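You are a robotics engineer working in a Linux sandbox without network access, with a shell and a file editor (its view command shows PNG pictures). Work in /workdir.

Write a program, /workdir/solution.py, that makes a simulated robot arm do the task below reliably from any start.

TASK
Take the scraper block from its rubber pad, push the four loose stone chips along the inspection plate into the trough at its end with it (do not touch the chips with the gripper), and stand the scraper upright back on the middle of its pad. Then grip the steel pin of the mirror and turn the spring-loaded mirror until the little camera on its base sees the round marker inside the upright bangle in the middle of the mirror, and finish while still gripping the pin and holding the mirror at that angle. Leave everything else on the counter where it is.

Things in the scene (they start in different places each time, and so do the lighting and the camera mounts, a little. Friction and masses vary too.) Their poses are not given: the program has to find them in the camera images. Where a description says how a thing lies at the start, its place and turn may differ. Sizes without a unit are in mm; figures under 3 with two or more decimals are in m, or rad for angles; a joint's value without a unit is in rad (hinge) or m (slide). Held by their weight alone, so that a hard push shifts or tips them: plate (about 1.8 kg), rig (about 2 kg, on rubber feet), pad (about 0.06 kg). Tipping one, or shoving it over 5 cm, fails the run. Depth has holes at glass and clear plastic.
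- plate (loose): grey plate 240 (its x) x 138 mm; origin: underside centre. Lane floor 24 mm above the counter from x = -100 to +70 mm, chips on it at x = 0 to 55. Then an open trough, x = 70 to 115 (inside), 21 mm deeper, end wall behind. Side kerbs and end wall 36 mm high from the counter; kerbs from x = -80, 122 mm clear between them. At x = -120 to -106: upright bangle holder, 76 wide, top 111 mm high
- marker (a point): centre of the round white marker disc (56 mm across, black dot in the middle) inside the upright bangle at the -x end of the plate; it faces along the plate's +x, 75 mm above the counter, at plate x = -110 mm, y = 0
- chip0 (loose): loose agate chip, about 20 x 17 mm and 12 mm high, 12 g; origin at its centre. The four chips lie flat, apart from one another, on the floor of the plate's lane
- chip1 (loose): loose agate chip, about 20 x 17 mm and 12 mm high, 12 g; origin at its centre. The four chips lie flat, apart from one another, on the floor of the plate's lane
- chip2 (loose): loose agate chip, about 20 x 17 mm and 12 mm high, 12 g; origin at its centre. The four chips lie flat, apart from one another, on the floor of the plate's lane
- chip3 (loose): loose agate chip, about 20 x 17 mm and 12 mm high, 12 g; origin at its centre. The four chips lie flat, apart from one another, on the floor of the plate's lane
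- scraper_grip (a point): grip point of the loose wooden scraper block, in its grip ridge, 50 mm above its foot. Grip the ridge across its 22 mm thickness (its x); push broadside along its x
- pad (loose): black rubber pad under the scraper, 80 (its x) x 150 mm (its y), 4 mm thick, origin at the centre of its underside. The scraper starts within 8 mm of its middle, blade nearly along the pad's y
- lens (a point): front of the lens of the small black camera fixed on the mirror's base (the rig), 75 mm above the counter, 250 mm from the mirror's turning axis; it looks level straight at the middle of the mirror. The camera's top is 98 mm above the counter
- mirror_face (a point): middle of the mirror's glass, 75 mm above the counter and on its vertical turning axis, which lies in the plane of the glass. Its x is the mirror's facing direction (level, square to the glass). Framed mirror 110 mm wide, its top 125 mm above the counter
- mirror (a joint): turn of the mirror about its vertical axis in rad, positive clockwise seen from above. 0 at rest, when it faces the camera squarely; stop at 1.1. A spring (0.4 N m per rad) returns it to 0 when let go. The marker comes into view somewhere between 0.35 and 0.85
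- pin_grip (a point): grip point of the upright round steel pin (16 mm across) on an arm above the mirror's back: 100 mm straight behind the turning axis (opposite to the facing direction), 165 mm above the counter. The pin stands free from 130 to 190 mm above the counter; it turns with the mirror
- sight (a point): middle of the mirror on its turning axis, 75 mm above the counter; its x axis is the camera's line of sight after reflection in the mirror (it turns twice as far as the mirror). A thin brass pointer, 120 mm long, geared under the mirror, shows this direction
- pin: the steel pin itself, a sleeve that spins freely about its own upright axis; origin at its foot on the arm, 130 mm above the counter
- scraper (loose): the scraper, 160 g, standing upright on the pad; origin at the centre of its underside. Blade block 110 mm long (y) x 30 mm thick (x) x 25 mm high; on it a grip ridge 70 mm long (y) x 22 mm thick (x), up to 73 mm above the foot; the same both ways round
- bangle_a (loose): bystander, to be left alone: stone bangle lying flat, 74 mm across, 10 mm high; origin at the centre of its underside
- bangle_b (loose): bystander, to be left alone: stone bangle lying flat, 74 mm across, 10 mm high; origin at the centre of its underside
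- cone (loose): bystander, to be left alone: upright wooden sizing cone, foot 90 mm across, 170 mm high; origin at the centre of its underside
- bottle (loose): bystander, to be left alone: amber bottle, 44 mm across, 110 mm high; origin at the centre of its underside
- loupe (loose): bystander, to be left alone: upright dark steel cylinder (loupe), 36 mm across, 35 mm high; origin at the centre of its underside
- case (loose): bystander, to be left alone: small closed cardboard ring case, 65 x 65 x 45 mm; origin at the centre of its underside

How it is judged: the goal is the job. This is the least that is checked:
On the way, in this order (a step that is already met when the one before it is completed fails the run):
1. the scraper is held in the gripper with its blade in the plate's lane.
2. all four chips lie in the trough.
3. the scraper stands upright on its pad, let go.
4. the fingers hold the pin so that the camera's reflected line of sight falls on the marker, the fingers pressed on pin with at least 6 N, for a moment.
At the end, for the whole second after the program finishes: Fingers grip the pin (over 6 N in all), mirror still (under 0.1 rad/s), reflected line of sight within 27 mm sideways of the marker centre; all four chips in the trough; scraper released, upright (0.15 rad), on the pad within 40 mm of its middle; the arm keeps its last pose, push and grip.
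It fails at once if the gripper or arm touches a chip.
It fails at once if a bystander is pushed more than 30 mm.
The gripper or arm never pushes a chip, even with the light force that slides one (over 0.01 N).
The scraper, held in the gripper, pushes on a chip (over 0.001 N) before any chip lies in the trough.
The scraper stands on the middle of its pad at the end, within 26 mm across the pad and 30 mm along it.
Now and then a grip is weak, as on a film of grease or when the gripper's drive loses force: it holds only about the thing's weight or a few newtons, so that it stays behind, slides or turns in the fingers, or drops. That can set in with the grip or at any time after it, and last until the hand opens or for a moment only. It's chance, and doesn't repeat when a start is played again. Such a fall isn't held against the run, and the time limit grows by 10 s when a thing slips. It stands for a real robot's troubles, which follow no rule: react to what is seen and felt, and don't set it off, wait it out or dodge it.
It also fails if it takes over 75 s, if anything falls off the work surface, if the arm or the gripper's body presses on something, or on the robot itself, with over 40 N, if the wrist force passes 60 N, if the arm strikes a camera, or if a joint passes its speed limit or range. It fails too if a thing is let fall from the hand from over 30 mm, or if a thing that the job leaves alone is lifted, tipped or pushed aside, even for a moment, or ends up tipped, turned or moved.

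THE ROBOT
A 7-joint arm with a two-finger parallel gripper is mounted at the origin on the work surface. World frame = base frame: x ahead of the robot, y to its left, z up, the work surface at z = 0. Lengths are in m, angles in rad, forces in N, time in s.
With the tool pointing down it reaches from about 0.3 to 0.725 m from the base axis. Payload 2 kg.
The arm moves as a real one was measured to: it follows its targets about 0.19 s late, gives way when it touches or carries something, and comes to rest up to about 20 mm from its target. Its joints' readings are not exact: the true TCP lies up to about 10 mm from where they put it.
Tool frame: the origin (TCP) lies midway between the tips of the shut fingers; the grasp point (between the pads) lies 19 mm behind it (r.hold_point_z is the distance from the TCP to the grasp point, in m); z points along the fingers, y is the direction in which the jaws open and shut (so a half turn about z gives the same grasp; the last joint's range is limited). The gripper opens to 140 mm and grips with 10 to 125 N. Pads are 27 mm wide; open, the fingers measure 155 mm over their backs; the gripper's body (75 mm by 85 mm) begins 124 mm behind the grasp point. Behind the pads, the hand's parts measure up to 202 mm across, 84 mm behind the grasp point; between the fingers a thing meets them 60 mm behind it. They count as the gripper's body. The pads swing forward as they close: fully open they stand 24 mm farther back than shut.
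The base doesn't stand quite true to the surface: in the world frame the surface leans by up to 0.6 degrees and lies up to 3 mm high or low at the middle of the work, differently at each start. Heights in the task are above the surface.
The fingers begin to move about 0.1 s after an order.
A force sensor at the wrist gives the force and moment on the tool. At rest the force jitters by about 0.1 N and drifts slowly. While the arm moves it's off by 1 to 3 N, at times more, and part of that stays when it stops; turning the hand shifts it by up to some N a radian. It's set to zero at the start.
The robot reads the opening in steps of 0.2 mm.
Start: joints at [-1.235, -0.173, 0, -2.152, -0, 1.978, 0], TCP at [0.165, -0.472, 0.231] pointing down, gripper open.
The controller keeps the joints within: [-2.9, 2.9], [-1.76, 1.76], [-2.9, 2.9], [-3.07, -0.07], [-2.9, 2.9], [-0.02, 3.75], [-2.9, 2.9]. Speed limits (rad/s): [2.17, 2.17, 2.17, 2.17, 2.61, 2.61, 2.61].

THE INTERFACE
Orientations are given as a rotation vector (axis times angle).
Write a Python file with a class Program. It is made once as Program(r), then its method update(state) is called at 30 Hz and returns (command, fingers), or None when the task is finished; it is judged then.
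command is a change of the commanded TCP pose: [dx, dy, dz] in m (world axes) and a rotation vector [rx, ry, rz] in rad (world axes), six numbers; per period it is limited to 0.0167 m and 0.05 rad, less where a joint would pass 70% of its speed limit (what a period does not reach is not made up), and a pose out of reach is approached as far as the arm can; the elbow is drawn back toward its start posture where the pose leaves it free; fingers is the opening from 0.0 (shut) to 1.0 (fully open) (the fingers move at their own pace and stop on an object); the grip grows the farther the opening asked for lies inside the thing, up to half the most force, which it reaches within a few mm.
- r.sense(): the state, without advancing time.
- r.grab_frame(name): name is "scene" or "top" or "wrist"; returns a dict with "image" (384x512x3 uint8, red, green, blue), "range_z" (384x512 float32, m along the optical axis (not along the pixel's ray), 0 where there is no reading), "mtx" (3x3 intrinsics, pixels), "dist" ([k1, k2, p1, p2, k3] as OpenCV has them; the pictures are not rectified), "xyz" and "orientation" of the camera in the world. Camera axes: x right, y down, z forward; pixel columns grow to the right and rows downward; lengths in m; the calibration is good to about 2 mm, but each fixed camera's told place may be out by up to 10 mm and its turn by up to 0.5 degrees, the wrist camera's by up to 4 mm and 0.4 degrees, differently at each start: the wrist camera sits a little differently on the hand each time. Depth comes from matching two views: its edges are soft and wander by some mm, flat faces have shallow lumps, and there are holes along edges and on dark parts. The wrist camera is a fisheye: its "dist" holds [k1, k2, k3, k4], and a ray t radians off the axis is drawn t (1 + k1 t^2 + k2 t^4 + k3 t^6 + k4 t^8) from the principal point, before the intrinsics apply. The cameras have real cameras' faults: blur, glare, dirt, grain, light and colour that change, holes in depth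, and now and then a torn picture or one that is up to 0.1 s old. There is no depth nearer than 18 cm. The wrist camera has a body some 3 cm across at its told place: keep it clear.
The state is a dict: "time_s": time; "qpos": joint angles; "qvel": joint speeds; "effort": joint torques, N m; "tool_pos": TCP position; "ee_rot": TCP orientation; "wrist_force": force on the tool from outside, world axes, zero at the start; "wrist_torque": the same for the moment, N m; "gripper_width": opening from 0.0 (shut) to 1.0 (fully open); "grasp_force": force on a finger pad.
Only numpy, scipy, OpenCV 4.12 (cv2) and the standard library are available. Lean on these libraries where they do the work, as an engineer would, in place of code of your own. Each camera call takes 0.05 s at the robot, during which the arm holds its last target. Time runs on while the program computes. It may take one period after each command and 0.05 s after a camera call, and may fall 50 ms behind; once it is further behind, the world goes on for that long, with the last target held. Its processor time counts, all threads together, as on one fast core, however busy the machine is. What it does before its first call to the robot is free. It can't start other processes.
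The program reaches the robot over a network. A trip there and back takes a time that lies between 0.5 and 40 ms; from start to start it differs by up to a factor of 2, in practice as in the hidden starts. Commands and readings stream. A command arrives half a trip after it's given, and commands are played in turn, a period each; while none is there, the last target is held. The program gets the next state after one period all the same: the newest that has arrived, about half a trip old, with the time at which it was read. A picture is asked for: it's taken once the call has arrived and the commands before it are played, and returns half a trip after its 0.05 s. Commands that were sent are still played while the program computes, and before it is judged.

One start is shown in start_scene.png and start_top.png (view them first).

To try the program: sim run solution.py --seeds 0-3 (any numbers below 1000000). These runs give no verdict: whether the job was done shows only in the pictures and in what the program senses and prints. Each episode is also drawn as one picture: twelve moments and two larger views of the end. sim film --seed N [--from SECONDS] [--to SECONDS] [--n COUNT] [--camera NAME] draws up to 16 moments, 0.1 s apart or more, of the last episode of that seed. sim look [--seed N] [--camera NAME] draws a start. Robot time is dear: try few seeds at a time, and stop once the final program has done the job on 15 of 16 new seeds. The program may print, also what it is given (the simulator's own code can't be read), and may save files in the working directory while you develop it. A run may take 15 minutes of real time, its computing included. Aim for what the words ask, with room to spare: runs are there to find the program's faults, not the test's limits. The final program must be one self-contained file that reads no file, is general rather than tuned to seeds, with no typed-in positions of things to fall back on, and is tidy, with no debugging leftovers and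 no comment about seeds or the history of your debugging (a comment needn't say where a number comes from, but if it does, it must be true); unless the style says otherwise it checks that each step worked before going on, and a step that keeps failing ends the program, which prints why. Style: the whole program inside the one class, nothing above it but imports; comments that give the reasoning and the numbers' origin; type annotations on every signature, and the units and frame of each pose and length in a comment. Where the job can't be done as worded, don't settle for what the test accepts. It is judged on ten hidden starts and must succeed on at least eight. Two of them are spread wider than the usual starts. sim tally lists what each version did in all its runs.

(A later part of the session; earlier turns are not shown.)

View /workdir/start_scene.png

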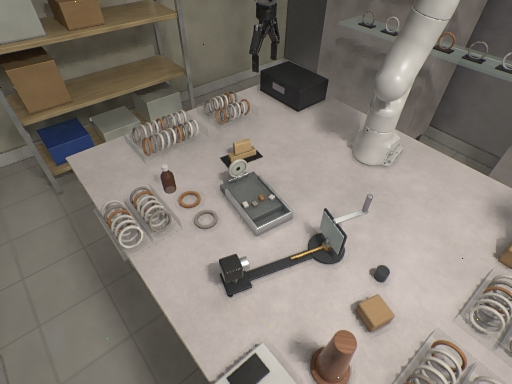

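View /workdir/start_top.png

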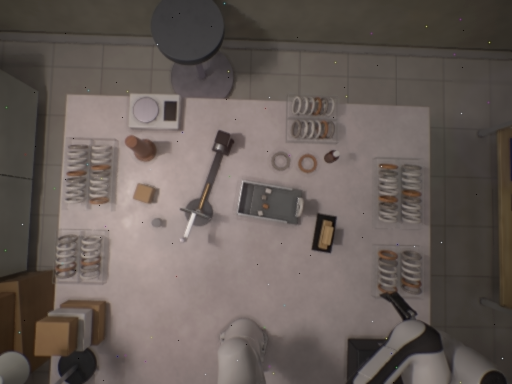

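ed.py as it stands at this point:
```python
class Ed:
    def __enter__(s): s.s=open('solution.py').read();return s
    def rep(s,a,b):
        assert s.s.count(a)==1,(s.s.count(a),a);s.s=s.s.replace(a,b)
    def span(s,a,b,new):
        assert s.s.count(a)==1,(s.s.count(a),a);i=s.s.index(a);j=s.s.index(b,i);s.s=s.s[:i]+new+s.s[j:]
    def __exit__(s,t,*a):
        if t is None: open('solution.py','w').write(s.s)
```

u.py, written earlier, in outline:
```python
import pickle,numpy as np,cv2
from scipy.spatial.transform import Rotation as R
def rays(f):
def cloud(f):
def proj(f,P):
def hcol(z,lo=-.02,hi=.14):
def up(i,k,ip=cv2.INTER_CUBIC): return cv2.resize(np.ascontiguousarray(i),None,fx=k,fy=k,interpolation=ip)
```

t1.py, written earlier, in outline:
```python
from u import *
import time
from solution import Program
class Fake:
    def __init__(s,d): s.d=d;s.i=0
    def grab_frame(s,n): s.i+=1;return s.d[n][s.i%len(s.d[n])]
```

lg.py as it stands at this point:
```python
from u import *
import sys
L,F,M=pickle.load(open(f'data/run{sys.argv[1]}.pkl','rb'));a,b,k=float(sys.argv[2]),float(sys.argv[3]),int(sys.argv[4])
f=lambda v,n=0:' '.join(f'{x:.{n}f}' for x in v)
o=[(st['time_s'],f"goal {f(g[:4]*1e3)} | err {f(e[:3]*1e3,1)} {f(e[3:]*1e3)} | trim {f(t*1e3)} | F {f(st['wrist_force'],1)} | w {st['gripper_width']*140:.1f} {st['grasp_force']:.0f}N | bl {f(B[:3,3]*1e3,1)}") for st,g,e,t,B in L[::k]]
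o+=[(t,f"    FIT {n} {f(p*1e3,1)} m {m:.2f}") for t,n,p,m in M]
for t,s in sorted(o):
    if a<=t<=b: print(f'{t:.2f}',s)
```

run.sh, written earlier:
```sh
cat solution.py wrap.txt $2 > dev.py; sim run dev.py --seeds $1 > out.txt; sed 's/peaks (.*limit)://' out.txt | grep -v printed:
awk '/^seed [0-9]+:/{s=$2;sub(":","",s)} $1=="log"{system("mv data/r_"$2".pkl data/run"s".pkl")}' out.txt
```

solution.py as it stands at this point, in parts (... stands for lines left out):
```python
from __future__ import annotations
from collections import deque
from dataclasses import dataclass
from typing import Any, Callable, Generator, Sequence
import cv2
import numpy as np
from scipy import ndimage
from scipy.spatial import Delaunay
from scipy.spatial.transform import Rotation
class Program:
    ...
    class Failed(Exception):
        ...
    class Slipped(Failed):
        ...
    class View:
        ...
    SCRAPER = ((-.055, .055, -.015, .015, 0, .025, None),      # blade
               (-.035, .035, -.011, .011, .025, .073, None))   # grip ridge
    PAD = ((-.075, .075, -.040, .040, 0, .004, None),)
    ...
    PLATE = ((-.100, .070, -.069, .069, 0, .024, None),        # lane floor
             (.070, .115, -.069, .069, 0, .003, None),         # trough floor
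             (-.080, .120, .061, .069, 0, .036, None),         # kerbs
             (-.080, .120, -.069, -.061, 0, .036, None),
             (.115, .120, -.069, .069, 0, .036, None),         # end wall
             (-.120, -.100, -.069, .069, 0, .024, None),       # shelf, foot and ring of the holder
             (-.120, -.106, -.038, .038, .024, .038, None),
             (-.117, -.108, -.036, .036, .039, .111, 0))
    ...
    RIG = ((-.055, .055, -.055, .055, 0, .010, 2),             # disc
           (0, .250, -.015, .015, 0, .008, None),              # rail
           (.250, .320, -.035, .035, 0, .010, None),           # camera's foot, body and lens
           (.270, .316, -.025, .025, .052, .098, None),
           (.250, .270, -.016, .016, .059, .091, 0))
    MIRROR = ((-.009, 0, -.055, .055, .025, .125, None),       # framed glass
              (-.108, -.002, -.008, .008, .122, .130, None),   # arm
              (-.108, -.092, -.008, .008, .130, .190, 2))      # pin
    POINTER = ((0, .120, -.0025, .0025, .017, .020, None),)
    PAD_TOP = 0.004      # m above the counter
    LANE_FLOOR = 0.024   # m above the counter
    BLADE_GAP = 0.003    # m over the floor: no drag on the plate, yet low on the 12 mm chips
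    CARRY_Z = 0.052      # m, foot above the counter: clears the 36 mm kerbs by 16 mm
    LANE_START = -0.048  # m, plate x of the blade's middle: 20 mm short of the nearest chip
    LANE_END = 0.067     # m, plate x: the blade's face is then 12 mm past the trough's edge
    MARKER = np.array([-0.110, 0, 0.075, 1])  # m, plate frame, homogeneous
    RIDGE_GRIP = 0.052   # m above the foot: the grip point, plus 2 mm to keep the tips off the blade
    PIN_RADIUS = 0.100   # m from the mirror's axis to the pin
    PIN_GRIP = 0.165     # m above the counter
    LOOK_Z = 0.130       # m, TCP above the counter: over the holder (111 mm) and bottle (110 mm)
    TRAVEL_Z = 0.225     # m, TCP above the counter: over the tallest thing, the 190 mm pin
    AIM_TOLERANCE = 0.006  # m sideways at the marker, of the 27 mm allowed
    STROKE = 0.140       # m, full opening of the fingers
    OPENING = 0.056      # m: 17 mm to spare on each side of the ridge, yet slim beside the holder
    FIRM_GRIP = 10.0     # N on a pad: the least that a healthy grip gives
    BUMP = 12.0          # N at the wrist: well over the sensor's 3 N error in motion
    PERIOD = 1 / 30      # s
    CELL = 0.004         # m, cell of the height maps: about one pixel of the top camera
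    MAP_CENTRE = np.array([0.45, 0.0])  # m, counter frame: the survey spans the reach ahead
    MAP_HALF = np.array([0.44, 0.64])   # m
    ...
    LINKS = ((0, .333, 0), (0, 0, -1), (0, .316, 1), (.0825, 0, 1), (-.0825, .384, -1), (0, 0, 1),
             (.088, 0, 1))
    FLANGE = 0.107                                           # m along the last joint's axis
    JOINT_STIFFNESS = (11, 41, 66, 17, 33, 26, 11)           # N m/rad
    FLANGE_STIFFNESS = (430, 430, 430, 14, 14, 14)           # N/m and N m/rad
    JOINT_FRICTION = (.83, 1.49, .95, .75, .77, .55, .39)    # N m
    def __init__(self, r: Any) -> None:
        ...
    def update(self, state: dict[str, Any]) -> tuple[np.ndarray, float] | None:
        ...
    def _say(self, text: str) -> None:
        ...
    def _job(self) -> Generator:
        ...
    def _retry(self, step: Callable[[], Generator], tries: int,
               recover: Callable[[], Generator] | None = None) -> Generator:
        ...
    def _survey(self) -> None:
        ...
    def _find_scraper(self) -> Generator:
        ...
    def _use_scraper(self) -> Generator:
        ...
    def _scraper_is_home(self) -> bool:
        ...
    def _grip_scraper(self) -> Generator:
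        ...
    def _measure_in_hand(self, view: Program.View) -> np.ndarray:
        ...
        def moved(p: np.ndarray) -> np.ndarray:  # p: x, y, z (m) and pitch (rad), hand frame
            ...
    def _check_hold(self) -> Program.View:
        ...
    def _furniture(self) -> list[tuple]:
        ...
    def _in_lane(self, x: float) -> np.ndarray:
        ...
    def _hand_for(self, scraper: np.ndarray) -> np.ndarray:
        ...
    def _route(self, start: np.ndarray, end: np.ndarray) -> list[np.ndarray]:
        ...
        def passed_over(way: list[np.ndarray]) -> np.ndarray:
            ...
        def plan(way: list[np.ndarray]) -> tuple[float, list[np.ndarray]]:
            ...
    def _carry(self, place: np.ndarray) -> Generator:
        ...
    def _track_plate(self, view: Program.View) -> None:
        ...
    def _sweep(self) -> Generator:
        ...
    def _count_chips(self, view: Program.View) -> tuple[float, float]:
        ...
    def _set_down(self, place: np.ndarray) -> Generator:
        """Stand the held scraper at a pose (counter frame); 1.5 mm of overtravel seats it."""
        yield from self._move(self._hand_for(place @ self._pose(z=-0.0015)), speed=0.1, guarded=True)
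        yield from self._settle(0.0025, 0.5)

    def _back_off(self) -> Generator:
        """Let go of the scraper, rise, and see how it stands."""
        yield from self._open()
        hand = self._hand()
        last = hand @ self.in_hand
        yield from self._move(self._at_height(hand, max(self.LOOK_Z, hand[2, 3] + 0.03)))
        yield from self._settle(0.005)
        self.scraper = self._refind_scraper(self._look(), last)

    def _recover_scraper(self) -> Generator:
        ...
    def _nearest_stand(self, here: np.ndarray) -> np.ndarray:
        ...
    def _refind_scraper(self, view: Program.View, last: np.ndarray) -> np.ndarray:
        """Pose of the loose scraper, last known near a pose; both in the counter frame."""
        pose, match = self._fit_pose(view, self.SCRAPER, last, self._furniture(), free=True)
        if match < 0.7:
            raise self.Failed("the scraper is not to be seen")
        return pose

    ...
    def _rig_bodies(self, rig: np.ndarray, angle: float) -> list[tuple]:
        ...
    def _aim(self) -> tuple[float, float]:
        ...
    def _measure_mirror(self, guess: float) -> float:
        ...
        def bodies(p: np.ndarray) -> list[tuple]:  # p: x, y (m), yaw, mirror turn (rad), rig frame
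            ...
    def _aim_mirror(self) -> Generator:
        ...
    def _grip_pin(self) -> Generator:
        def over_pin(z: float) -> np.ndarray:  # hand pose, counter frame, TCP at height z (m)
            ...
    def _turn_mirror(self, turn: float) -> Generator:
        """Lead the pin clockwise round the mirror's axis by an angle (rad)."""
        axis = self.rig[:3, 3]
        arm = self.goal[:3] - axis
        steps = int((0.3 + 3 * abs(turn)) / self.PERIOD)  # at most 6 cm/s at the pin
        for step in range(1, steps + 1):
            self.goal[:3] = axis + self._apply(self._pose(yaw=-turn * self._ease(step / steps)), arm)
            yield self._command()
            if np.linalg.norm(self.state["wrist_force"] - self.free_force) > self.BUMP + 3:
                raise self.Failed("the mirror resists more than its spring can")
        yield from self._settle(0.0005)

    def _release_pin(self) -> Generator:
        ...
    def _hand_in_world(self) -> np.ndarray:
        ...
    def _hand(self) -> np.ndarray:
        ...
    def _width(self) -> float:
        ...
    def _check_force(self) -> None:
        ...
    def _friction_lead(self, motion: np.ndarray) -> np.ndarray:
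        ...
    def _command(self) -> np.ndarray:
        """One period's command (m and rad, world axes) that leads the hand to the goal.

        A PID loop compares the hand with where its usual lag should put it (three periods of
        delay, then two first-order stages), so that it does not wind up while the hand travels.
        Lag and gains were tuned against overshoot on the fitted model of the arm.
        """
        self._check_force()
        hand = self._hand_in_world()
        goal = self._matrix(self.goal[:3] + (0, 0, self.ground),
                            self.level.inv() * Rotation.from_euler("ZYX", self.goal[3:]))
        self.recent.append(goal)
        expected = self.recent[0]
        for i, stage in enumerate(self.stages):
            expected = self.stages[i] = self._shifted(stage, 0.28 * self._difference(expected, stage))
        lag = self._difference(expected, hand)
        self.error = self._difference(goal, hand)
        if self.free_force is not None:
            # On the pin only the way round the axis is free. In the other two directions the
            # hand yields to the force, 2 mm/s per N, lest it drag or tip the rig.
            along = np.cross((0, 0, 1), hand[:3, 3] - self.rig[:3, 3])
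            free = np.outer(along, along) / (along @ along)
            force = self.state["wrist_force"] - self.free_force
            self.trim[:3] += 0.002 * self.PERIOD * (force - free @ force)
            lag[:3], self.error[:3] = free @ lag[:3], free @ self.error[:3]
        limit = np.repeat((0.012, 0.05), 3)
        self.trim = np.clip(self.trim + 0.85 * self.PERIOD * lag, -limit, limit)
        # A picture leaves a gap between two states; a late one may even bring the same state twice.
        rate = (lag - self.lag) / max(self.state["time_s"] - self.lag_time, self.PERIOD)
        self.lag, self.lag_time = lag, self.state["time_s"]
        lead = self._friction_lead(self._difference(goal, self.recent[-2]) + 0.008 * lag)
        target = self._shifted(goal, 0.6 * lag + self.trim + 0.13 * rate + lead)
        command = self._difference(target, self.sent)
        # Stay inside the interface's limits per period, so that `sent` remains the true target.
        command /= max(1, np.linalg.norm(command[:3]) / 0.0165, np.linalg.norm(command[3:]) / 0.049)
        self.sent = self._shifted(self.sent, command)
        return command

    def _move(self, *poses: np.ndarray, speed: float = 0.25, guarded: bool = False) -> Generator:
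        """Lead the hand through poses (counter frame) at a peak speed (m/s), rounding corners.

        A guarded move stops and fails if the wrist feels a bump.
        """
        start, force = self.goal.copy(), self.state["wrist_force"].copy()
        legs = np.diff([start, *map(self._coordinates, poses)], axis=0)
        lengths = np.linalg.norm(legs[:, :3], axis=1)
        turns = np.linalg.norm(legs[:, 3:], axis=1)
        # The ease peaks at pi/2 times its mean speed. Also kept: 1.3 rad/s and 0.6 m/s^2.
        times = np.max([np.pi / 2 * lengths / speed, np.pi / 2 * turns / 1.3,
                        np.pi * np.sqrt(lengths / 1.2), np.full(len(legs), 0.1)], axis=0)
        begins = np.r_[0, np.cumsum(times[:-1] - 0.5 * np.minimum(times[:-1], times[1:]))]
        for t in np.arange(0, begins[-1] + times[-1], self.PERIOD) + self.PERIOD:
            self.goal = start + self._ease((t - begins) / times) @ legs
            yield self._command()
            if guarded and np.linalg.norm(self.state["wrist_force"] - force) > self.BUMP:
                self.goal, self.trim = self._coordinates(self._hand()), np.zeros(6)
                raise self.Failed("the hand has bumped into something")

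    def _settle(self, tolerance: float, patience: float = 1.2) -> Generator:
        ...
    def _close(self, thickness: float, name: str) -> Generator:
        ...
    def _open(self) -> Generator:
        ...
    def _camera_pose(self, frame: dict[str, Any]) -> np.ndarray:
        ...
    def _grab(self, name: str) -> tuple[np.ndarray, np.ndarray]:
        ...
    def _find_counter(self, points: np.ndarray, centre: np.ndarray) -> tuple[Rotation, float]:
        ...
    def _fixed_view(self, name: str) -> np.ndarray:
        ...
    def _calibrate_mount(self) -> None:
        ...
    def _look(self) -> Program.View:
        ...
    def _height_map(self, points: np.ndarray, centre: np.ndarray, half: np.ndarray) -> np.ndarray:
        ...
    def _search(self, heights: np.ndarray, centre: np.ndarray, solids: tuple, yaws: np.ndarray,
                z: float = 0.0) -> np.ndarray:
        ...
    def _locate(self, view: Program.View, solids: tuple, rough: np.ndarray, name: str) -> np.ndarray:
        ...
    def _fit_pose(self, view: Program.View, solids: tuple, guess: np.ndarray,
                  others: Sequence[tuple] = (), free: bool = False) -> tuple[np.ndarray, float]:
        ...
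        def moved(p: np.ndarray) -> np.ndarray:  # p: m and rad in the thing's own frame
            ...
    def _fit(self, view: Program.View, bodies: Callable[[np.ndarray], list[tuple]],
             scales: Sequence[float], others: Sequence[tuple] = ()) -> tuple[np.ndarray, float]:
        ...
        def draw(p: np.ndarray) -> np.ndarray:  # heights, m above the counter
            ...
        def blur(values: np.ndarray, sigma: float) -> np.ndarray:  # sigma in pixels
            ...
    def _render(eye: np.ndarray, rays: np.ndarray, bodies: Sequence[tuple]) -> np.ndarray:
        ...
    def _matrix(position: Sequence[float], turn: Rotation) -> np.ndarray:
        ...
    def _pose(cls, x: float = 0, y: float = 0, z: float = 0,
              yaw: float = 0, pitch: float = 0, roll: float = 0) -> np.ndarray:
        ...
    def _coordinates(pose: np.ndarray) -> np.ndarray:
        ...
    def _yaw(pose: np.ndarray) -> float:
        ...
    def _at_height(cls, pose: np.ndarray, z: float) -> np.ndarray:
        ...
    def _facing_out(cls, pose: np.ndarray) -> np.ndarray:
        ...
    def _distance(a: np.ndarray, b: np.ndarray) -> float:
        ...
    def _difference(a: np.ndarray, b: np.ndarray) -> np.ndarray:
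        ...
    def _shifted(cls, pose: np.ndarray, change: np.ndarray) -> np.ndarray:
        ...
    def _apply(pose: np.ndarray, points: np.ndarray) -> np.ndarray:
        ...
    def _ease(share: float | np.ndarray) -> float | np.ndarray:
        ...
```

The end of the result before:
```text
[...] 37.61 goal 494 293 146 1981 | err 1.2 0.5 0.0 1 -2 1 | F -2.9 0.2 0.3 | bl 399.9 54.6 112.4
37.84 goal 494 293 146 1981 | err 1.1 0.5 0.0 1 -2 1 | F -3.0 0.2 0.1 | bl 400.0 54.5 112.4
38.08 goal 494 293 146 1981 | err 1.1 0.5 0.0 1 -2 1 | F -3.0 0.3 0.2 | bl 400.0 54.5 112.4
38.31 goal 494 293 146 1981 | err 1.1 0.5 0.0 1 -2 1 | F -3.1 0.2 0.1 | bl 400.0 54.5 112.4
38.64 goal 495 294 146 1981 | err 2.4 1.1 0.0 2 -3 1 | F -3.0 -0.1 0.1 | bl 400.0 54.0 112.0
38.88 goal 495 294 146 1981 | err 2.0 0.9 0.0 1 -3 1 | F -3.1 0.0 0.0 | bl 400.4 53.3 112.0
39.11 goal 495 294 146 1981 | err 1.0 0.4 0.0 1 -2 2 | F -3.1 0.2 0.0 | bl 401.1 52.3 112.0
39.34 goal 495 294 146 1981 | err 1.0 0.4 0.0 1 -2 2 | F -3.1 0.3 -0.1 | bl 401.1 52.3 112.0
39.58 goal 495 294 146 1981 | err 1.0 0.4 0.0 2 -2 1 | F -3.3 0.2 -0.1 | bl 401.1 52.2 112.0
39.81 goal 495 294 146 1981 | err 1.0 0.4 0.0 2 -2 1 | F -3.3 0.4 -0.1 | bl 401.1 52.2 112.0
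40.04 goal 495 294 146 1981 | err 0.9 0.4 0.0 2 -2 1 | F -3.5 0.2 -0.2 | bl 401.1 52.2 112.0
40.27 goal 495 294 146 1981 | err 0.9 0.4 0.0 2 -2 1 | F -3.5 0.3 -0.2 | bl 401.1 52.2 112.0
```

```bash
cd /workdir; python3 - <<'E'
from ed import Ed
with Ed() as e:
    e.rep("0.6 * lag + self.trim + 0.13 * rate","0.5 * lag + self.trim + 0.08 * rate")
    e.rep("Lag and gains were tuned against overshoot on the fitted model of the arm.","Lag and gains were tuned against overshoot on the fitted model of the arm; the P and D\n        gains were then lowered, as the arm itself rang with them.")
    e.span("        pose, match = self._fit_pose(view, self.SCRAPER, last,","    # -----",'''        # It is the biggest lump nearby that stands higher over its ground than a chip (12 mm).
        near = np.linalg.norm(view.points[..., :2] - last[:2, 3], axis=-1) < 0.15
        near[near] = view.points[near, 2] > 0.016 + self._render(view.eye, view.rays[near],
                                                                 self._furniture())
        labels, count = ndimage.label(ndimage.binary_opening(near, np.ones((2, 2))))
        if not count:
            raise self.Failed("the scraper is not to be seen")
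        lump = view.points[labels == np.bincount(labels[labels > 0]).argmax()]
        yaw = self._yaw(np.linalg.eigh(np.cov(lump[:, :2].T))[1][:, ::-1])
        # Standing, perhaps with one end on a kerb, its highest points are the ridge's top.
        # Lying, the middle of its outline is 32 mm from the foot and 13 mm under the surface.
        top = lump[lump[:, 2] > np.percentile(lump[:, 2], 98) - 0.025].mean(0)
        guesses = [last]
        guesses += [self._pose(*top, heading, pitch) @ self._pose(z=-0.071)
                    for heading in (yaw, self._yaw(last)) for pitch in (0, 0.35, -0.35)]
        guesses += [self._pose(*np.median(lump, 0) - (0, 0, 0.013), yaw, pitch, roll)
                    @ self._pose(z=-0.032) for roll in (1.6, -1.6) for pitch in (0, 0.35, -0.35)]

        def score(pose: np.ndarray) -> int:  # pixels the pose explains, less those it contradicts
            model = self._render(view.eye, view.rays[around], [(pose, self.SCRAPER)])
            right = abs(model - view.points[around, 2])[model > 0.004] < 0.005
            return 2 * right.sum() - len(right)

        def refine(pose: np.ndarray) -> tuple[np.ndarray, float]:
            return self._fit_pose(view, self.SCRAPER, pose, self._furniture(), free=True)

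        around = ndimage.maximum_filter(near, 41) & np.isfinite(view.points[..., 2])
        pose, match = refine(max((refine(refine(guess)[0])[0] for guess in guesses), key=score))
        if match < 0.6:
            raise self.Failed("the scraper is not to be made out")
        return self._facing_out(pose)

''')
    e.span("        yield from self._move(self._at_height(hand, max(self.LOOK_Z","        yield from self._settle(0.005)",'''        # Up along the fingers, then 30 mm outward, which takes them out of the camera's way.
        clear = hand @ self._pose(z=0.06)
        over = self._at_height(last, max(self.LOOK_Z, clear[2, 3]) + 0.02) @ self._pose(0.03)
        yield from self._move(clear, over)
''')
    e.rep("        yield from self._settle(0.005)\n        self.scraper =","        yield from self._settle(0.008)\n        self.scraper =")
    e.rep("        yield from self._settle(0.0005)","        yield from self._settle(0.0006, 1.0)")
E
cat > sm.py <<'E'
from u import *
import sys
for s in sys.argv[1:]:
    L,F,M=pickle.load(open(f'data/run{s}.pkl','rb'))
    t=np.array([l[0]['time_s'] for l in L]);B=np.array([l[4][:3,3] for l in L])*1e3;g=np.array([l[0]['grasp_force'] for l in L]);f=np.array([l[0]['wrist_force'] for l in L]);n=np.linalg.norm(f,axis=1)
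    k=(g>5)&(B[:,2]<36)&(abs(B[:,0])<80)&(abs(B[:,1])<20);pin=(g>5)&(B[:,0]>200)
    print(s,'lane |y|max %.1f zmin %.1f Fmax %.1f'%(abs(B[k,1]).max(),B[k,2].min(),n[k].max()) if k.any() else '','| Fmax %.1f at %.1f'%(n.max(),t[n.argmax()]),'| pin F %.1f'%n[pin].max() if pin.any() else '','end grip %.0f'%g[-1])
E
sh run.sh 3-8; python3 sm.py 3 4 5 6 7 8
```

```text
seed 3: ran (40.36 s, 3.69 s of it while the program computed)
   {'wrist_N': 9.03, 'joint_speed': 0.35}
     19.6 s  chips seen by area: 0.0 in the lane, 4.2 in the trough
     25.6 s  scraper back, 2 mm from the middle of its pad
     38.7 s  holding the mirror at 0.549 rad, -1 mm off the marker
    log 17861 mount [0.001  0.0021 0.    ] min match 0.00
seed 4: ran (40.32 s, 3.73 s of it while the program computed)
   {'wrist_N': 6.01, 'joint_speed': 0.44}
     19.5 s  chips seen by area: 0.0 in the lane, 4.4 in the trough
     25.1 s  scraper back, 2 mm from the middle of its pad
     38.7 s  holding the mirror at 0.535 rad, -0 mm off the marker
    log 64313 mount [0.0003 0.002  0.    ] min match 0.00
seed 5: ran (40.25 s, 3.75 s of it while the program computed)
   {'wrist_N': 8.23, 'joint_speed': 0.3}
     19.7 s  chips seen by area: 0.0 in the lane, 4.1 in the trough
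     26.4 s  scraper back, 2 mm from the middle of its pad
     38.6 s  holding the mirror at 0.462 rad, -1 mm off the marker
    log 92987 mount [-0.0023  0.0032  0.    ] min match 0.02
seed 6: ran (44.92 s, 3.8 s of it while the program computed)
   {'wrist_N': 6.6, 'joint_speed': 0.37}
     21.8 s  chips seen by area: 0.0 in the lane, 4.2 in the trough
     29.5 s  scraper back, 3 mm from the middle of its pad
     43.2 s  holding the mirror at 0.623 rad, +2 mm off the marker
    log 35385 mount [0.0013 0.003  0.    ] min match 0.00
seed 7: ran (44.04 s, 3.67 s of it while the program computed)
   {'wrist_N': 8.6, 'joint_speed': 0.29}
     20.9 s  chips seen by area: 0.0 in the lane, 4.0 in the trough
     28.7 s  scraper back, 3 mm from the middle of its pad
     42.4 s  holding the mirror at 0.623 rad, +0 mm off the marker
    log 69146 mount [0.0014 0.0012 0.    ] min match 0.00
seed 8: ran (42.05 s, 3.63 s of it while the program computed)
   {'wrist_N': 8.91, 'joint_speed': 0.29}
     20.5 s  chips seen by area: 0.0 in the lane, 4.1 in the trough
     27.7 s  scraper back, 3 mm from the middle of its pad
     40.4 s  holding the mirror at 0.619 rad, -4 mm off the marker
    log 54152 mount [0.002  0.0009 0.    ] min match 0.01
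seed 3 drawn, picture: /workdir/pics/film_17_3.png
seed 4 drawn, picture: /workdir/pics/film_17_4.png
seed 5 drawn, picture: /workdir/pics/film_17_5.png
seed 6 drawn, picture: /workdir/pics/film_17_6.png
seed 7 drawn, picture: /workdir/pics/film_17_7.png
seed 8 drawn, picture: /workdir/pics/film_17_8.png
6 run
3 lane |y|max 2.4 zmin 25.2 Fmax 3.2 | Fmax 9.9 at 23.9 | pin F 3.1 end grip 61
4 lane |y|max 2.5 zmin 25.5 Fmax 3.1 | Fmax 21.9 at 23.6 | pin F 2.6 end grip 61
5 lane |y|max 2.2 zmin 23.7 Fmax 3.1 | Fmax 17.7 at 8.6 | pin F 3.0 end grip 61
6 lane |y|max 1.8 zmin 26.0 Fmax 3.3 | Fmax 7.4 at 27.9 | pin F 5.0 end grip 62
7 lane |y|max 1.8 zmin 24.6 Fmax 3.2 | Fmax 16.2 at 27.1 | pin F 4.0 end grip 61
8 lane |y|max 2.5 zmin 25.3 Fmax 2.8 | Fmax 26.8 at 26.1 | pin F 3.8 end grip 62
```

```bash
cd /workdir; cat > chk.py <<'E'
# aim from colour only: line through the brass pixels against the marker's dot
from t1 import *
import sys
from scipy import ndimage as nd
ims=[]
for s in sys.argv[1:]:
    L,F,M=pickle.load(open(f'data/run{s}.pkl','rb'));n,st,f,S=F[-4]
    p=Program(Fake({'wrist':[f]}));p.__dict__.update(S);p.state=st;v=p._look()
    cam=v.hand@p._pose(*-p.mount_error)@p.mount;g=dict(f,xyz=cam[:3,3],orientation=R.from_matrix(cam[:3,:3]).as_rotvec())
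    def samp(T,P): uv=proj(g,p._apply(T,P)).astype('f4');return cv2.remap(f['image'],uv[...,0],uv[...,1],cv2.INTER_CUBIC)
    y,z=np.meshgrid(np.arange(-40,41)*1e-3,.075-np.arange(-40,41)*1e-3);mk=samp(p.plate,np.dstack([y*0-.11,y,z]));d=mk.mean(2);w=np.clip(np.median(d[20:60,20:60])*.85-d,0,None)*(np.hypot(y,z-.075)<.018);dot=p._apply(p.plate,np.array([-.11,(w*y).sum()/w.sum(),.075]))
    D=dot[:2]-p.rig[:2,3];T=p._pose(*p.rig[:3,3],np.arctan2(D[1],D[0]));x,y=np.meshgrid(np.arange(-20,290)*1e-3,np.arange(-70,71)*1e-3);im=samp(T,np.dstack([x,y,x*0+.019]))
    c=im.astype(float);b=(c[...,0]-c[...,2])/(c.sum(2)+60);b=b-np.median(b[55:86],0);k=(abs(y)<.012)&(x>.022)&(x<.115);w=np.clip(b-.4*(b*k).max(0),0,None)*k;ok=w.sum(0)>0
    co=np.polyfit(np.r_[x[0,ok],np.zeros(30)],np.r_[(w*y).sum(0)[ok]/w.sum(0)[ok],np.zeros(30)],1);print(s,'colour miss mm %.1f'%(1e3*np.polyval(co,np.hypot(*D))))
    im=up(im,1.5);cv2.line(im,(220,105),(465,105),(255,0,0));sc=F[-3][2];u,v_=proj(sc,p.pad[:3,3]).astype(int);u2,v2=proj(F[-1][2],p.plate[:3,3]).astype(int)
    im=np.hstack([im[:,:340],cv2.resize(F[-1][2]['image'][v2-38:v2+38,u2-38:u2+38],(212,212)),cv2.resize(sc['image'][v_-35:v_+25,u-30:u+30],(212,212))]);cv2.putText(im,s,(5,20),0,.7,(255,0,0),2);ims.append(im)
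if len(ims)%2: ims.append(ims[0]*0)
cv2.imwrite('m.png',np.vstack([np.hstack(ims[i:i+2]) for i in range(0,len(ims),2)])[...,::-1])
E
python3 chk.py 1 2 3 4 5 6 7 8
```

View /workdir/m.png

```text
1 colour miss mm 3.1
2 colour miss mm -3.9
3 colour miss mm 0.1
4 colour miss mm 0.5
5 colour miss mm 1.1
6 colour miss mm -1.3
7 colour miss mm -2.7
8 colour miss mm 8.3
```

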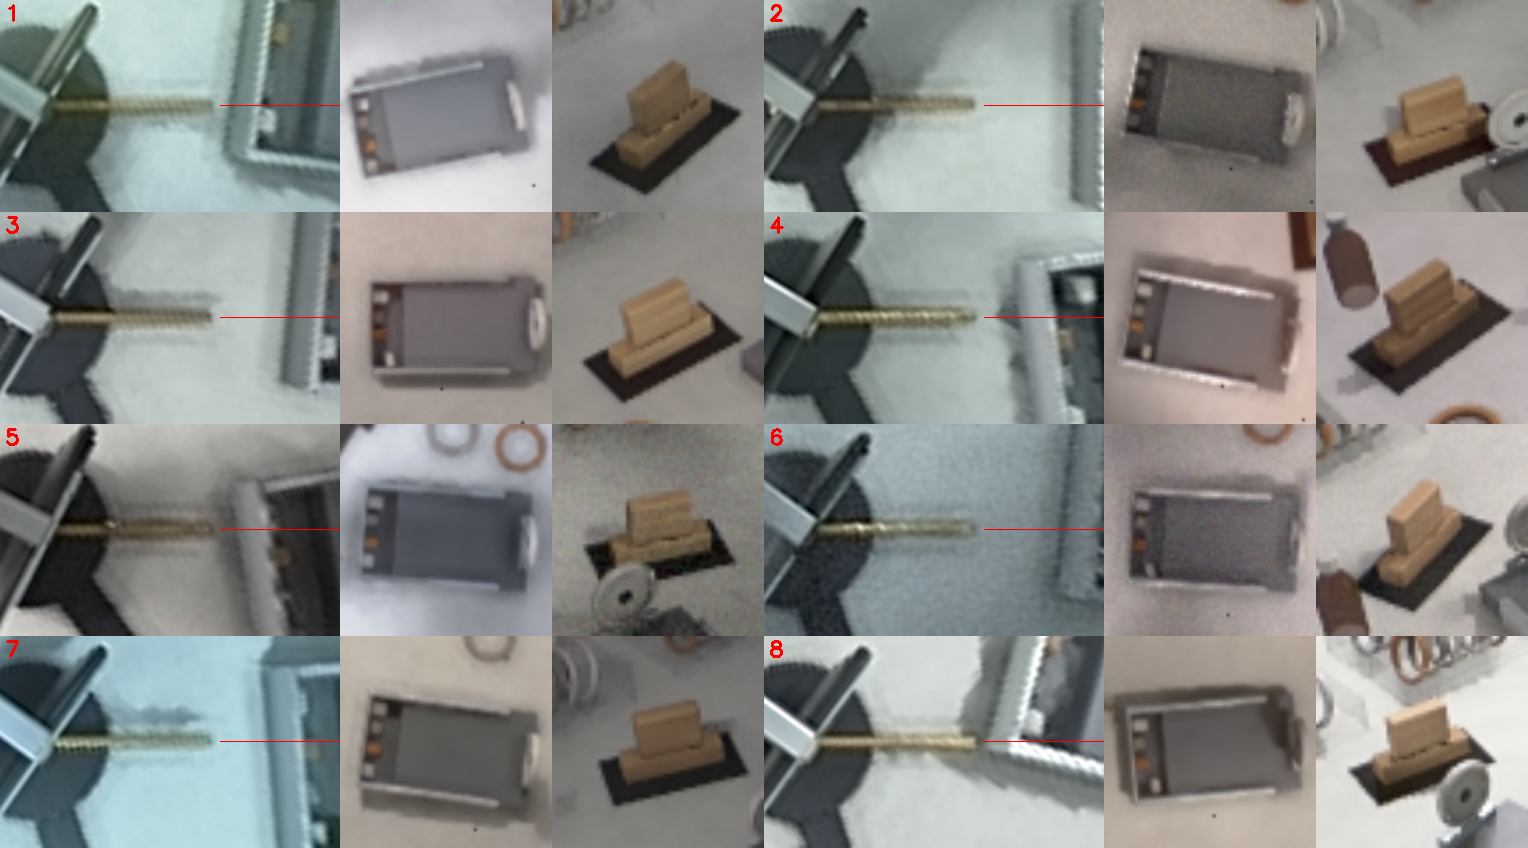

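```bash
cd /workdir; python3 - <<'E'
from ed import Ed
with Ed() as e:
    e.rep("        A guarded move stops and fails if the wrist feels a bump.","        A guarded move stops and fails if the wrist feels a bump in two readings running; a single\n        one is only the click of the scraper touching down.")
    e.rep("        for t in np.arange(0, begins[-1]","        bumps = 0\n        for t in np.arange(0, begins[-1]")
    e.rep('''            if guarded and np.linalg.norm(self.state["wrist_force"] - force) > self.BUMP:
''','''            bumps = bumps + 1 if np.linalg.norm(self.state["wrist_force"] - force) > self.BUMP else 0
            if guarded and bumps >= 2:
''')
    e.rep("z=-0.0015)), speed=0.1,","z=-0.001)), speed=0.08,");e.rep("1.5 mm of overtravel","1 mm of overtravel")
E
sed -i "s/,'min match %.2f'%min(m\[3\] for m in s.M)//" wrap.txt
cat > inj.txt <<'E'

_Log = Program
class Program(_Log):
    t0=None
    def update(s, st):
        if s.t0 is not None and st['time_s']<s.t0+.45 and not s.pin: st=dict(st,grasp_force=61.,gripper_width=.145)
        return super().update(st)
    def inject(s,out):
        tag='%05d'%(abs(s.F[1][2]['xyz'][0])*1e7%1e5); x,y,z=s.L[-1][4][:3,3]; t=s.state['time_s']; s.pin=s.free_force is not None
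        c={'17861':x>-.07 and abs(y)<.11,'64313':x>-.07 and abs(y)<.06,'92987':x>.03 and abs(y)<.02,'35385':s.pin and len(s.L)>40 and np.linalg.norm(s.goal-s.L[-30][1])>.03,'69146':x>-.21,'54152':s.swept and abs(y)>.03}.get(tag,False)
        if s.t0 is None and s.holding and c: s.t0=t; print('INJECT',round(t,1),np.round([x,y,z],3))
        if s.t0 is not None and t<s.t0+.3: return out[0],.19
        return out
E
sh run.sh 3-8 inj.txt
```

```text
seed 3: ran (53.48 s, 4.16 s of it while the program computed)
   {'wrist_N': 6.07, 'joint_speed': 0.41}
     10.2 s  the scraper has slid in the fingers; trying again
    INJECT 18.5 [-0.051 -0.11   0.05 ]
     19.2 s  the scraper has slid in the fingers; trying again
     32.4 s  chips seen by area: 0.0 in the lane, 4.3 in the trough
     38.5 s  scraper back, 2 mm from the middle of its pad
     51.8 s  holding the mirror at 0.550 rad, +0 mm off the marker
    log 17861 mount [0.0013 0.0019 0.    ]
seed 4: ran (48.01 s, 3.65 s of it while the program computed)
   {'wrist_N': 7.16, 'joint_speed': 0.44}
    INJECT 12.7 [-0.05  -0.055  0.052]
     13.1 s  the scraper has slid in the fingers; trying again
     26.9 s  chips seen by area: 0.0 in the lane, 4.1 in the trough
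     32.7 s  scraper back, 1 mm from the middle of its pad
     46.3 s  holding the mirror at 0.537 rad, +2 mm off the marker
    log 64313 mount [0.0003 0.002  0.    ]
seed 5: ran (53.19 s, 4.01 s of it while the program computed)
   {'wrist_N': 10.87, 'joint_speed': 0.31}
    INJECT 17.5 [0.032 0.001 0.027]
     18.0 s  the grip has given way (0 N, 23 mm); trying again
     32.4 s  chips seen by area: 0.0 in the lane, 4.1 in the trough
     39.3 s  scraper back, 2 mm from the middle of its pad
     51.4 s  holding the mirror at 0.464 rad, +0 mm off the marker
    log 92987 mount [-0.0023  0.0032  0.    ]
seed 6: ran (52.26 s, 4.01 s of it while the program computed)
   {'wrist_N': 4.1, 'joint_speed': 0.37}
     22.0 s  chips seen by area: 0.0 in the lane, 4.0 in the trough
     29.9 s  scraper back, 1 mm from the middle of its pad
    INJECT 39.2 [0.366 0.037 0.113]
     39.3 s  the grip has given way (1 N, 21 mm); trying again
     50.6 s  holding the mirror at 0.623 rad, +2 mm off the marker
    log 35385 mount [0.0015 0.003  0.    ]
seed 7: ran (20.51 s, 3.94 s of it while the program computed)
   {'wrist_N': 3.07, 'joint_speed': 0.28}
    INJECT 11.8 [-0.21   0.131  0.052]
     12.3 s  the grip has given way (0 N, 27 mm); trying again
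     12.6 s  while putting the scraper down: the scraper is not seen in the fingers
     14.2 s  the scraper has fallen over; trying again
     15.7 s  the scraper has fallen over; trying again
     17.2 s  the scraper has fallen over; trying again
     18.6 s  giving up: the scraper has fallen over
    log 69146 mount [0.001  0.0011 0.    ]
seed 8: ran (48.76 s, 3.96 s of it while the program computed)
   {'wrist_N': 5.02, 'joint_speed': 0.49}
     20.4 s  chips seen by area: 0.0 in the lane, 4.2 in the trough
    INJECT 21.8 [-0.051  0.035  0.056]
     22.3 s  the grip has given way (0 N, 23 mm); trying again
     22.5 s  while putting the scraper down: the scraper is not seen in the fingers
     33.5 s  scraper back, 1 mm from the middle of its pad
     47.1 s  holding the mirror at 0.625 rad, +1 mm off the marker
    log 54152 mount [0.002  0.0009 0.    ]
seed 3 drawn, picture: /workdir/pics/film_23_3.png
seed 4 drawn, picture: /workdir/pics/film_23_4.png
seed 5 drawn, picture: /workdir/pics/film_23_5.png
seed 6 drawn, picture: /workdir/pics/film_23_6.png
seed 7 drawn, picture: /workdir/pics/film_23_7.png
seed 8 drawn, picture: /workdir/pics/film_23_8.png
6 run
```

```bash
cd /workdir; python3 lg.py 3 8.5 12 5; echo; python3 lg.py 3 18.3 27 8 | awk '!/FIT/ || n++<4'; sim film --seed 7 --from 11.6 --to 14.2 --n 12 --camera wrist; sim film --seed 4 --from 12.5 --to 21 --n 16 --camera scene
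```

```text
8.53 goal 571 -323 37 45 | err 3.1 2.8 -4.6 7 -7 -5 | trim 2 2 5 4 -7 -3 | F -0.1 -0.3 -1.7 | w 56.0 0N | bl -203.7 -105.9 41.8
8.69 goal 571 -323 37 45 | err 1.8 1.2 -0.0 4 -6 -3 | trim 2 3 5 5 -8 -4 | F -0.3 0.2 0.1 | w 56.0 0N | bl -202.2 -107.3 37.2
8.86 goal 571 -323 37 45 | err 1.0 0.4 -0.0 1 -3 1 | trim 2 3 5 5 -9 -4 | F -0.4 0.0 -0.5 | w 56.0 0N | bl -201.4 -108.0 37.2
9.03 goal 571 -323 37 45 | err 1.1 0.6 0.0 -0 -3 5 | trim 2 3 5 5 -9 -3 | F -0.4 0.1 -0.5 | w 44.1 0N | bl -201.5 -107.9 37.2
9.19 goal 571 -323 37 45 | err 0.2 -0.4 0.0 -1 -1 6 | trim 2 3 5 5 -9 -3 | F -0.6 0.0 0.2 | w 20.3 62N | bl -200.6 -108.9 37.2
9.29     FIT 2 2.8 -0.2 0.5 -6.6 m 0.92
9.45 goal 571 -323 40 44 | err 0.2 -0.4 3.3 2 -1 7 | trim 2 3 5 5 -10 -2 | F -1.1 0.1 1.9 | w 20.3 62N | bl -200.8 -112.1 4.1
9.62 goal 571 -323 56 42 | err -0.7 -1.9 18.5 -9 7 1 | trim 2 3 5 4 -9 -1 | F -0.8 -0.5 -1.7 | w 21.7 13N | bl -198.9 -113.2 4.4
9.78 goal 571 -323 74 40 | err -0.1 -1.4 30.3 -13 10 -1 | trim 2 2 6 2 -8 -0 | F -0.9 0.0 -2.9 | w 19.8 67N | bl -199.1 -112.7 11.6
9.95 goal 571 -323 84 38 | err -1.0 -2.2 21.5 -11 8 -4 | trim 2 2 6 0 -8 -0 | F -0.2 -0.3 -1.6 | w 19.8 67N | bl -198.3 -113.5 30.4
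10.12 goal 571 -323 85 38 | err -2.0 -3.0 3.6 -7 9 -3 | trim 2 2 6 -1 -7 -1 | F -0.5 0.4 -1.2 | w 19.8 67N | bl -197.7 -114.4 48.4
10.15     FIT 2 0.4 -0.2 -6.1 4.1 m 0.91
10.35     FIT 2 -0.2 0.1 -0.2 3.4 m 0.92
10.48 goal 571 -323 84 37 | err 0.9 -1.3 -0.8 -5 3 -1 | trim 2 1 5 -1 -6 -1 | F -1.0 -0.4 -2.3 | w 19.8 67N | bl -199.4 -111.2 45.8
10.65 goal 571 -322 77 25 | err 0.1 -2.1 -7.7 -3 1 -16 | trim 2 1 5 -2 -6 -1 | F -0.6 0.2 -2.3 | w 19.8 67N | bl -198.5 -111.8 45.8
10.82 goal 570 -322 65 4 | err 0.6 -1.0 -16.7 -3 -4 -28 | trim 2 1 5 -2 -6 -1 | F -0.5 0.3 -1.2 | w 19.8 67N | bl -199.5 -110.7 42.5
10.98 goal 570 -322 52 -17 | err -0.3 0.1 -18.9 -2 -4 -34 | trim 2 1 5 -3 -6 -1 | F -0.0 -0.6 -2.0 | w 19.8 67N | bl -200.5 -111.4 32.1
11.15 goal 570 -322 44 -32 | err 0.2 -1.3 -13.6 -4 -6 -28 | trim 2 1 5 -3 -6 -2 | F -0.2 -0.3 -2.6 | w 19.8 67N | bl -199.0 -110.6 18.2
11.32 goal 570 -322 42 -35 | err 0.3 -0.4 -4.6 -2 -3 -13 | trim 2 0 5 -4 -6 -2 | F -1.0 -0.2 -2.8 | w 19.8 67N | bl -199.9 -110.5 7.6
11.48 goal 570 -322 42 -35 | err 0.5 -0.5 -1.3 -3 -2 -4 | trim 2 0 6 -4 -7 -2 | F -2.3 0.2 -0.1 | w 19.8 67N | bl -199.9 -110.4 4.3
11.65 goal 570 -322 42 -35 | err 0.4 -0.5 -1.2 -3 -2 -2 | trim 2 0 6 -4 -7 -2 | F -0.6 -0.1 -0.8 | w 23.8 0N | bl -199.9 -110.4 4.2
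11.82 goal 570 -322 43 -35 | err -0.8 0.1 0.1 0 2 -1 | trim 2 0 6 -4 -7 -2 | F -0.6 -0.2 -0.7 | w 55.8 0N | bl -200.7 -111.8 4.2
11.98 goal 570 -322 57 -35 | err -0.5 0.3 13.7 1 1 -0 | trim 2 0 6 -4 -7 -2 | F -0.4 0.2 -1.0 | w 56.0 0N | bl -200.9 -111.7 4.3

18.37 goal 548 -171 85 27 | err -36.1 1.6 1.7 -0 -5 2 | trim 1 -1 6 -9 -9 -2 | F 0.5 0.1 -1.9 | w 20.3 62N | bl -50.5 -127.9 50.2
18.63 goal 496 -172 85 27 | err -54.2 2.3 1.7 -1 -8 2 | trim -0 -1 7 -9 -10 -2 | F 0.3 0.0 -1.8 | w 20.3 61N | bl -51.7 -93.8 50.2
18.90 goal 460 -173 85 27 | err -38.9 3.9 -2.4 0 -6 3 | trim -1 0 7 -9 -11 -1 | F 0.1 -0.1 -0.2 | w 20.3 61N | bl -52.9 -42.9 54.4
19.17 goal 456 -173 85 27 | err -5.5 1.8 -3.0 1 -1 2 | trim -0 1 6 -9 -12 -1 | F -0.6 -0.4 -1.3 | w 18.4 62N | bl -50.0 -5.4 55.0
19.23     FIT 2 24.0 -1.0 -22.5 -106.8 m 0.76
19.43     FIT 2 1.5 0.2 -2.3 -105.9 m 0.91
19.62 goal 458 -173 90 27 | err 2.8 0.6 0.1 3 40 0 | trim 0 1 5 -9 -11 -0 | F -0.7 -0.1 2.7 | w 18.4 62N | bl -49.8 -33.8 35.5
19.89 goal 460 -174 110 26 | err 11.0 -2.4 18.7 -6 140 -5 | trim 2 1 5 -9 -10 -1 | F -2.0 -0.2 -2.8 | w 18.4 62N | bl -46.6 -24.5 35.5
20.16 goal 437 -173 113 27 | err -23.5 -1.9 -0.0 0 47 -5 | trim 3 1 4 -9 -10 -1 | F 2.3 0.6 -0.7 | w 18.4 62N | bl -46.9 -29.7 53.2
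20.43 goal 433 -173 109 27 | err -5.5 2.7 1.6 1 10 3 | trim 2 1 4 -8 -7 -2 | F -1.6 -0.7 -3.4 | w 18.4 62N | bl -51.0 -6.0 46.9
20.69 goal 433 -173 90 27 | err -2.5 2.0 -18.1 1 7 3 | trim 1 1 5 -8 -5 -1 | F -0.8 -0.8 -1.4 | w 18.4 62N | bl -50.2 -2.8 47.2
20.96 goal 433 -173 84 27 | err 0.3 0.9 -5.5 -0 1 3 | trim 2 2 5 -8 -5 -0 | F 0.1 0.2 -2.1 | w 18.4 62N | bl -49.0 0.3 28.5
21.23 goal 433 -173 84 27 | err 0.4 0.9 -0.9 -1 -2 2 | trim 2 2 5 -8 -6 0 | F -0.7 0.2 -0.9 | w 18.4 62N | bl -48.8 0.6 23.8
21.49 goal 434 -173 87 27 | err 0.7 1.0 2.1 -1 -1 2 | trim 2 2 5 -8 -6 1 | F -0.2 0.0 -0.1 | w 56.0 0N | bl -49.0 0.2 23.7
21.76 goal 440 -173 115 26 | err 6.2 0.9 26.7 1 2 1 | trim 2 2 5 -9 -6 1 | F -0.2 0.0 -1.0 | w 56.0 0N | bl -49.3 -0.7 27.7
22.02 goal 459 -173 148 25 | err 16.8 -1.0 29.3 6 -65 -0 | trim 2 2 5 -8 -6 1 | F -0.2 0.3 -0.9 | w 56.0 0N | bl -47.9 -9.0 57.9
22.29 goal 484 -173 161 25 | err 22.3 0.3 14.0 1 -125 3 | trim 2 2 4 -7 -6 1 | F -1.0 0.1 0.7 | w 56.0 0N | bl -49.2 -32.9 88.7
22.56     FIT 2 -0.0 -0.4 -0.0 -1.7 0.2 -7.4 m 0.88
22.56     FIT 2 -0.1 0.5 0.0 -6.4 3.2 10.9 m 0.88
22.56 goal 487 -173 163 24 | err 4.1 0.2 0.6 -3 -28 0 | trim 1 2 4 -8 -4 2 | F -0.4 -0.0 -0.0 | w 56.0 0N | bl -49.4 -60.7 107.2
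23.12 goal 475 -174 143 -1 | err -9.9 -0.3 -19.4 -2 -0 -25 | trim 0 2 3 -7 -2 1 | F 0.3 0.1 0.3 | w 56.0 0N | bl -50.0 -64.2 108.6
23.39 goal 459 -175 117 -37 | err -14.7 -0.7 -25.4 -3 -1 -34 | trim 0 2 2 -7 -2 1 | F 0.5 -0.0 0.2 | w 56.0 0N | bl -51.3 -52.5 87.8
23.66 goal 456 -175 112 -42 | err -1.8 -0.5 -4.3 -2 -6 -9 | trim 1 3 3 -7 -4 1 | F -0.2 0.1 -0.6 | w 56.0 0N | bl -52.4 -36.5 62.0
23.93 goal 456 -175 104 -42 | err 0.7 -0.7 -9.1 -0 -3 -2 | trim 1 2 3 -7 -5 1 | F -0.5 0.5 0.2 | w 56.0 0N | bl -52.6 -34.1 59.0
24.19 goal 456 -175 73 -42 | err 0.1 -0.4 -31.6 1 1 -0 | trim 1 2 3 -7 -5 1 | F -0.2 0.1 0.5 | w 56.0 0N | bl -53.2 -34.6 50.1
24.46 goal 456 -175 57 -42 | err 1.4 -0.7 -15.3 -0 -3 -0 | trim 2 2 3 -7 -5 1 | F -0.6 -0.1 -0.2 | w 56.0 0N | bl -52.9 -33.0 18.2
24.73 goal 456 -175 57 -42 | err 1.1 -0.5 0.5 -1 -5 -0 | trim 2 2 3 -7 -6 1 | F -0.5 0.0 -0.9 | w 56.0 0N | bl -53.0 -33.1 2.3
24.99 goal 456 -175 57 -42 | err 0.5 -0.3 0.3 -1 -3 -1 | trim 2 2 4 -8 -7 1 | F -0.5 0.2 -0.6 | w 35.7 0N | bl -53.3 -33.8 2.6
25.35 goal 456 -175 58 -42 | err 0.6 0.1 1.1 5 -3 -0 | trim 2 2 4 -8 -8 1 | F -1.0 0.2 1.6 | w 20.3 62N | bl -50.7 0.4 24.3
25.62 goal 455 -176 79 -42 | err 0.6 -0.7 20.8 6 3 1 | trim 2 2 4 -7 -8 1 | F -0.1 -0.1 -2.8 | w 20.3 62N | bl -50.1 0.7 25.3
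25.88 goal 455 -176 85 -42 | err -0.3 0.3 7.1 4 1 1 | trim 3 2 4 -7 -9 1 | F -0.2 -0.2 -0.8 | w 20.3 62N | bl -51.1 0.1 44.9
26.25 goal 456 -173 85 27 | err 1.5 2.0 -0.9 -1 5 60 | trim 3 2 4 -7 -9 1 | F -0.0 -0.3 -2.0 | w 20.3 62N | bl -50.0 1.4 52.9
26.62 goal 458 -172 79 29 | err 2.3 -1.7 -6.5 -1 2 5 | trim 3 2 3 -7 -9 -1 | F 0.0 -0.1 -1.5 | w 20.3 62N | bl -46.2 2.2 52.5
26.88 goal 458 -172 79 29 | err 1.6 -1.1 1.3 -1 -3 3 | trim 3 1 4 -7 -9 -1 | F 0.1 -0.0 -2.3 | w 20.3 62N | bl -46.8 1.7 44.7
picture: /workdir/pics/part_0_7.png
picture: /workdir/pics/part_1_4.png
```

View /workdir/pics/part_0_7.png

View /workdir/pics/part_1_4.png

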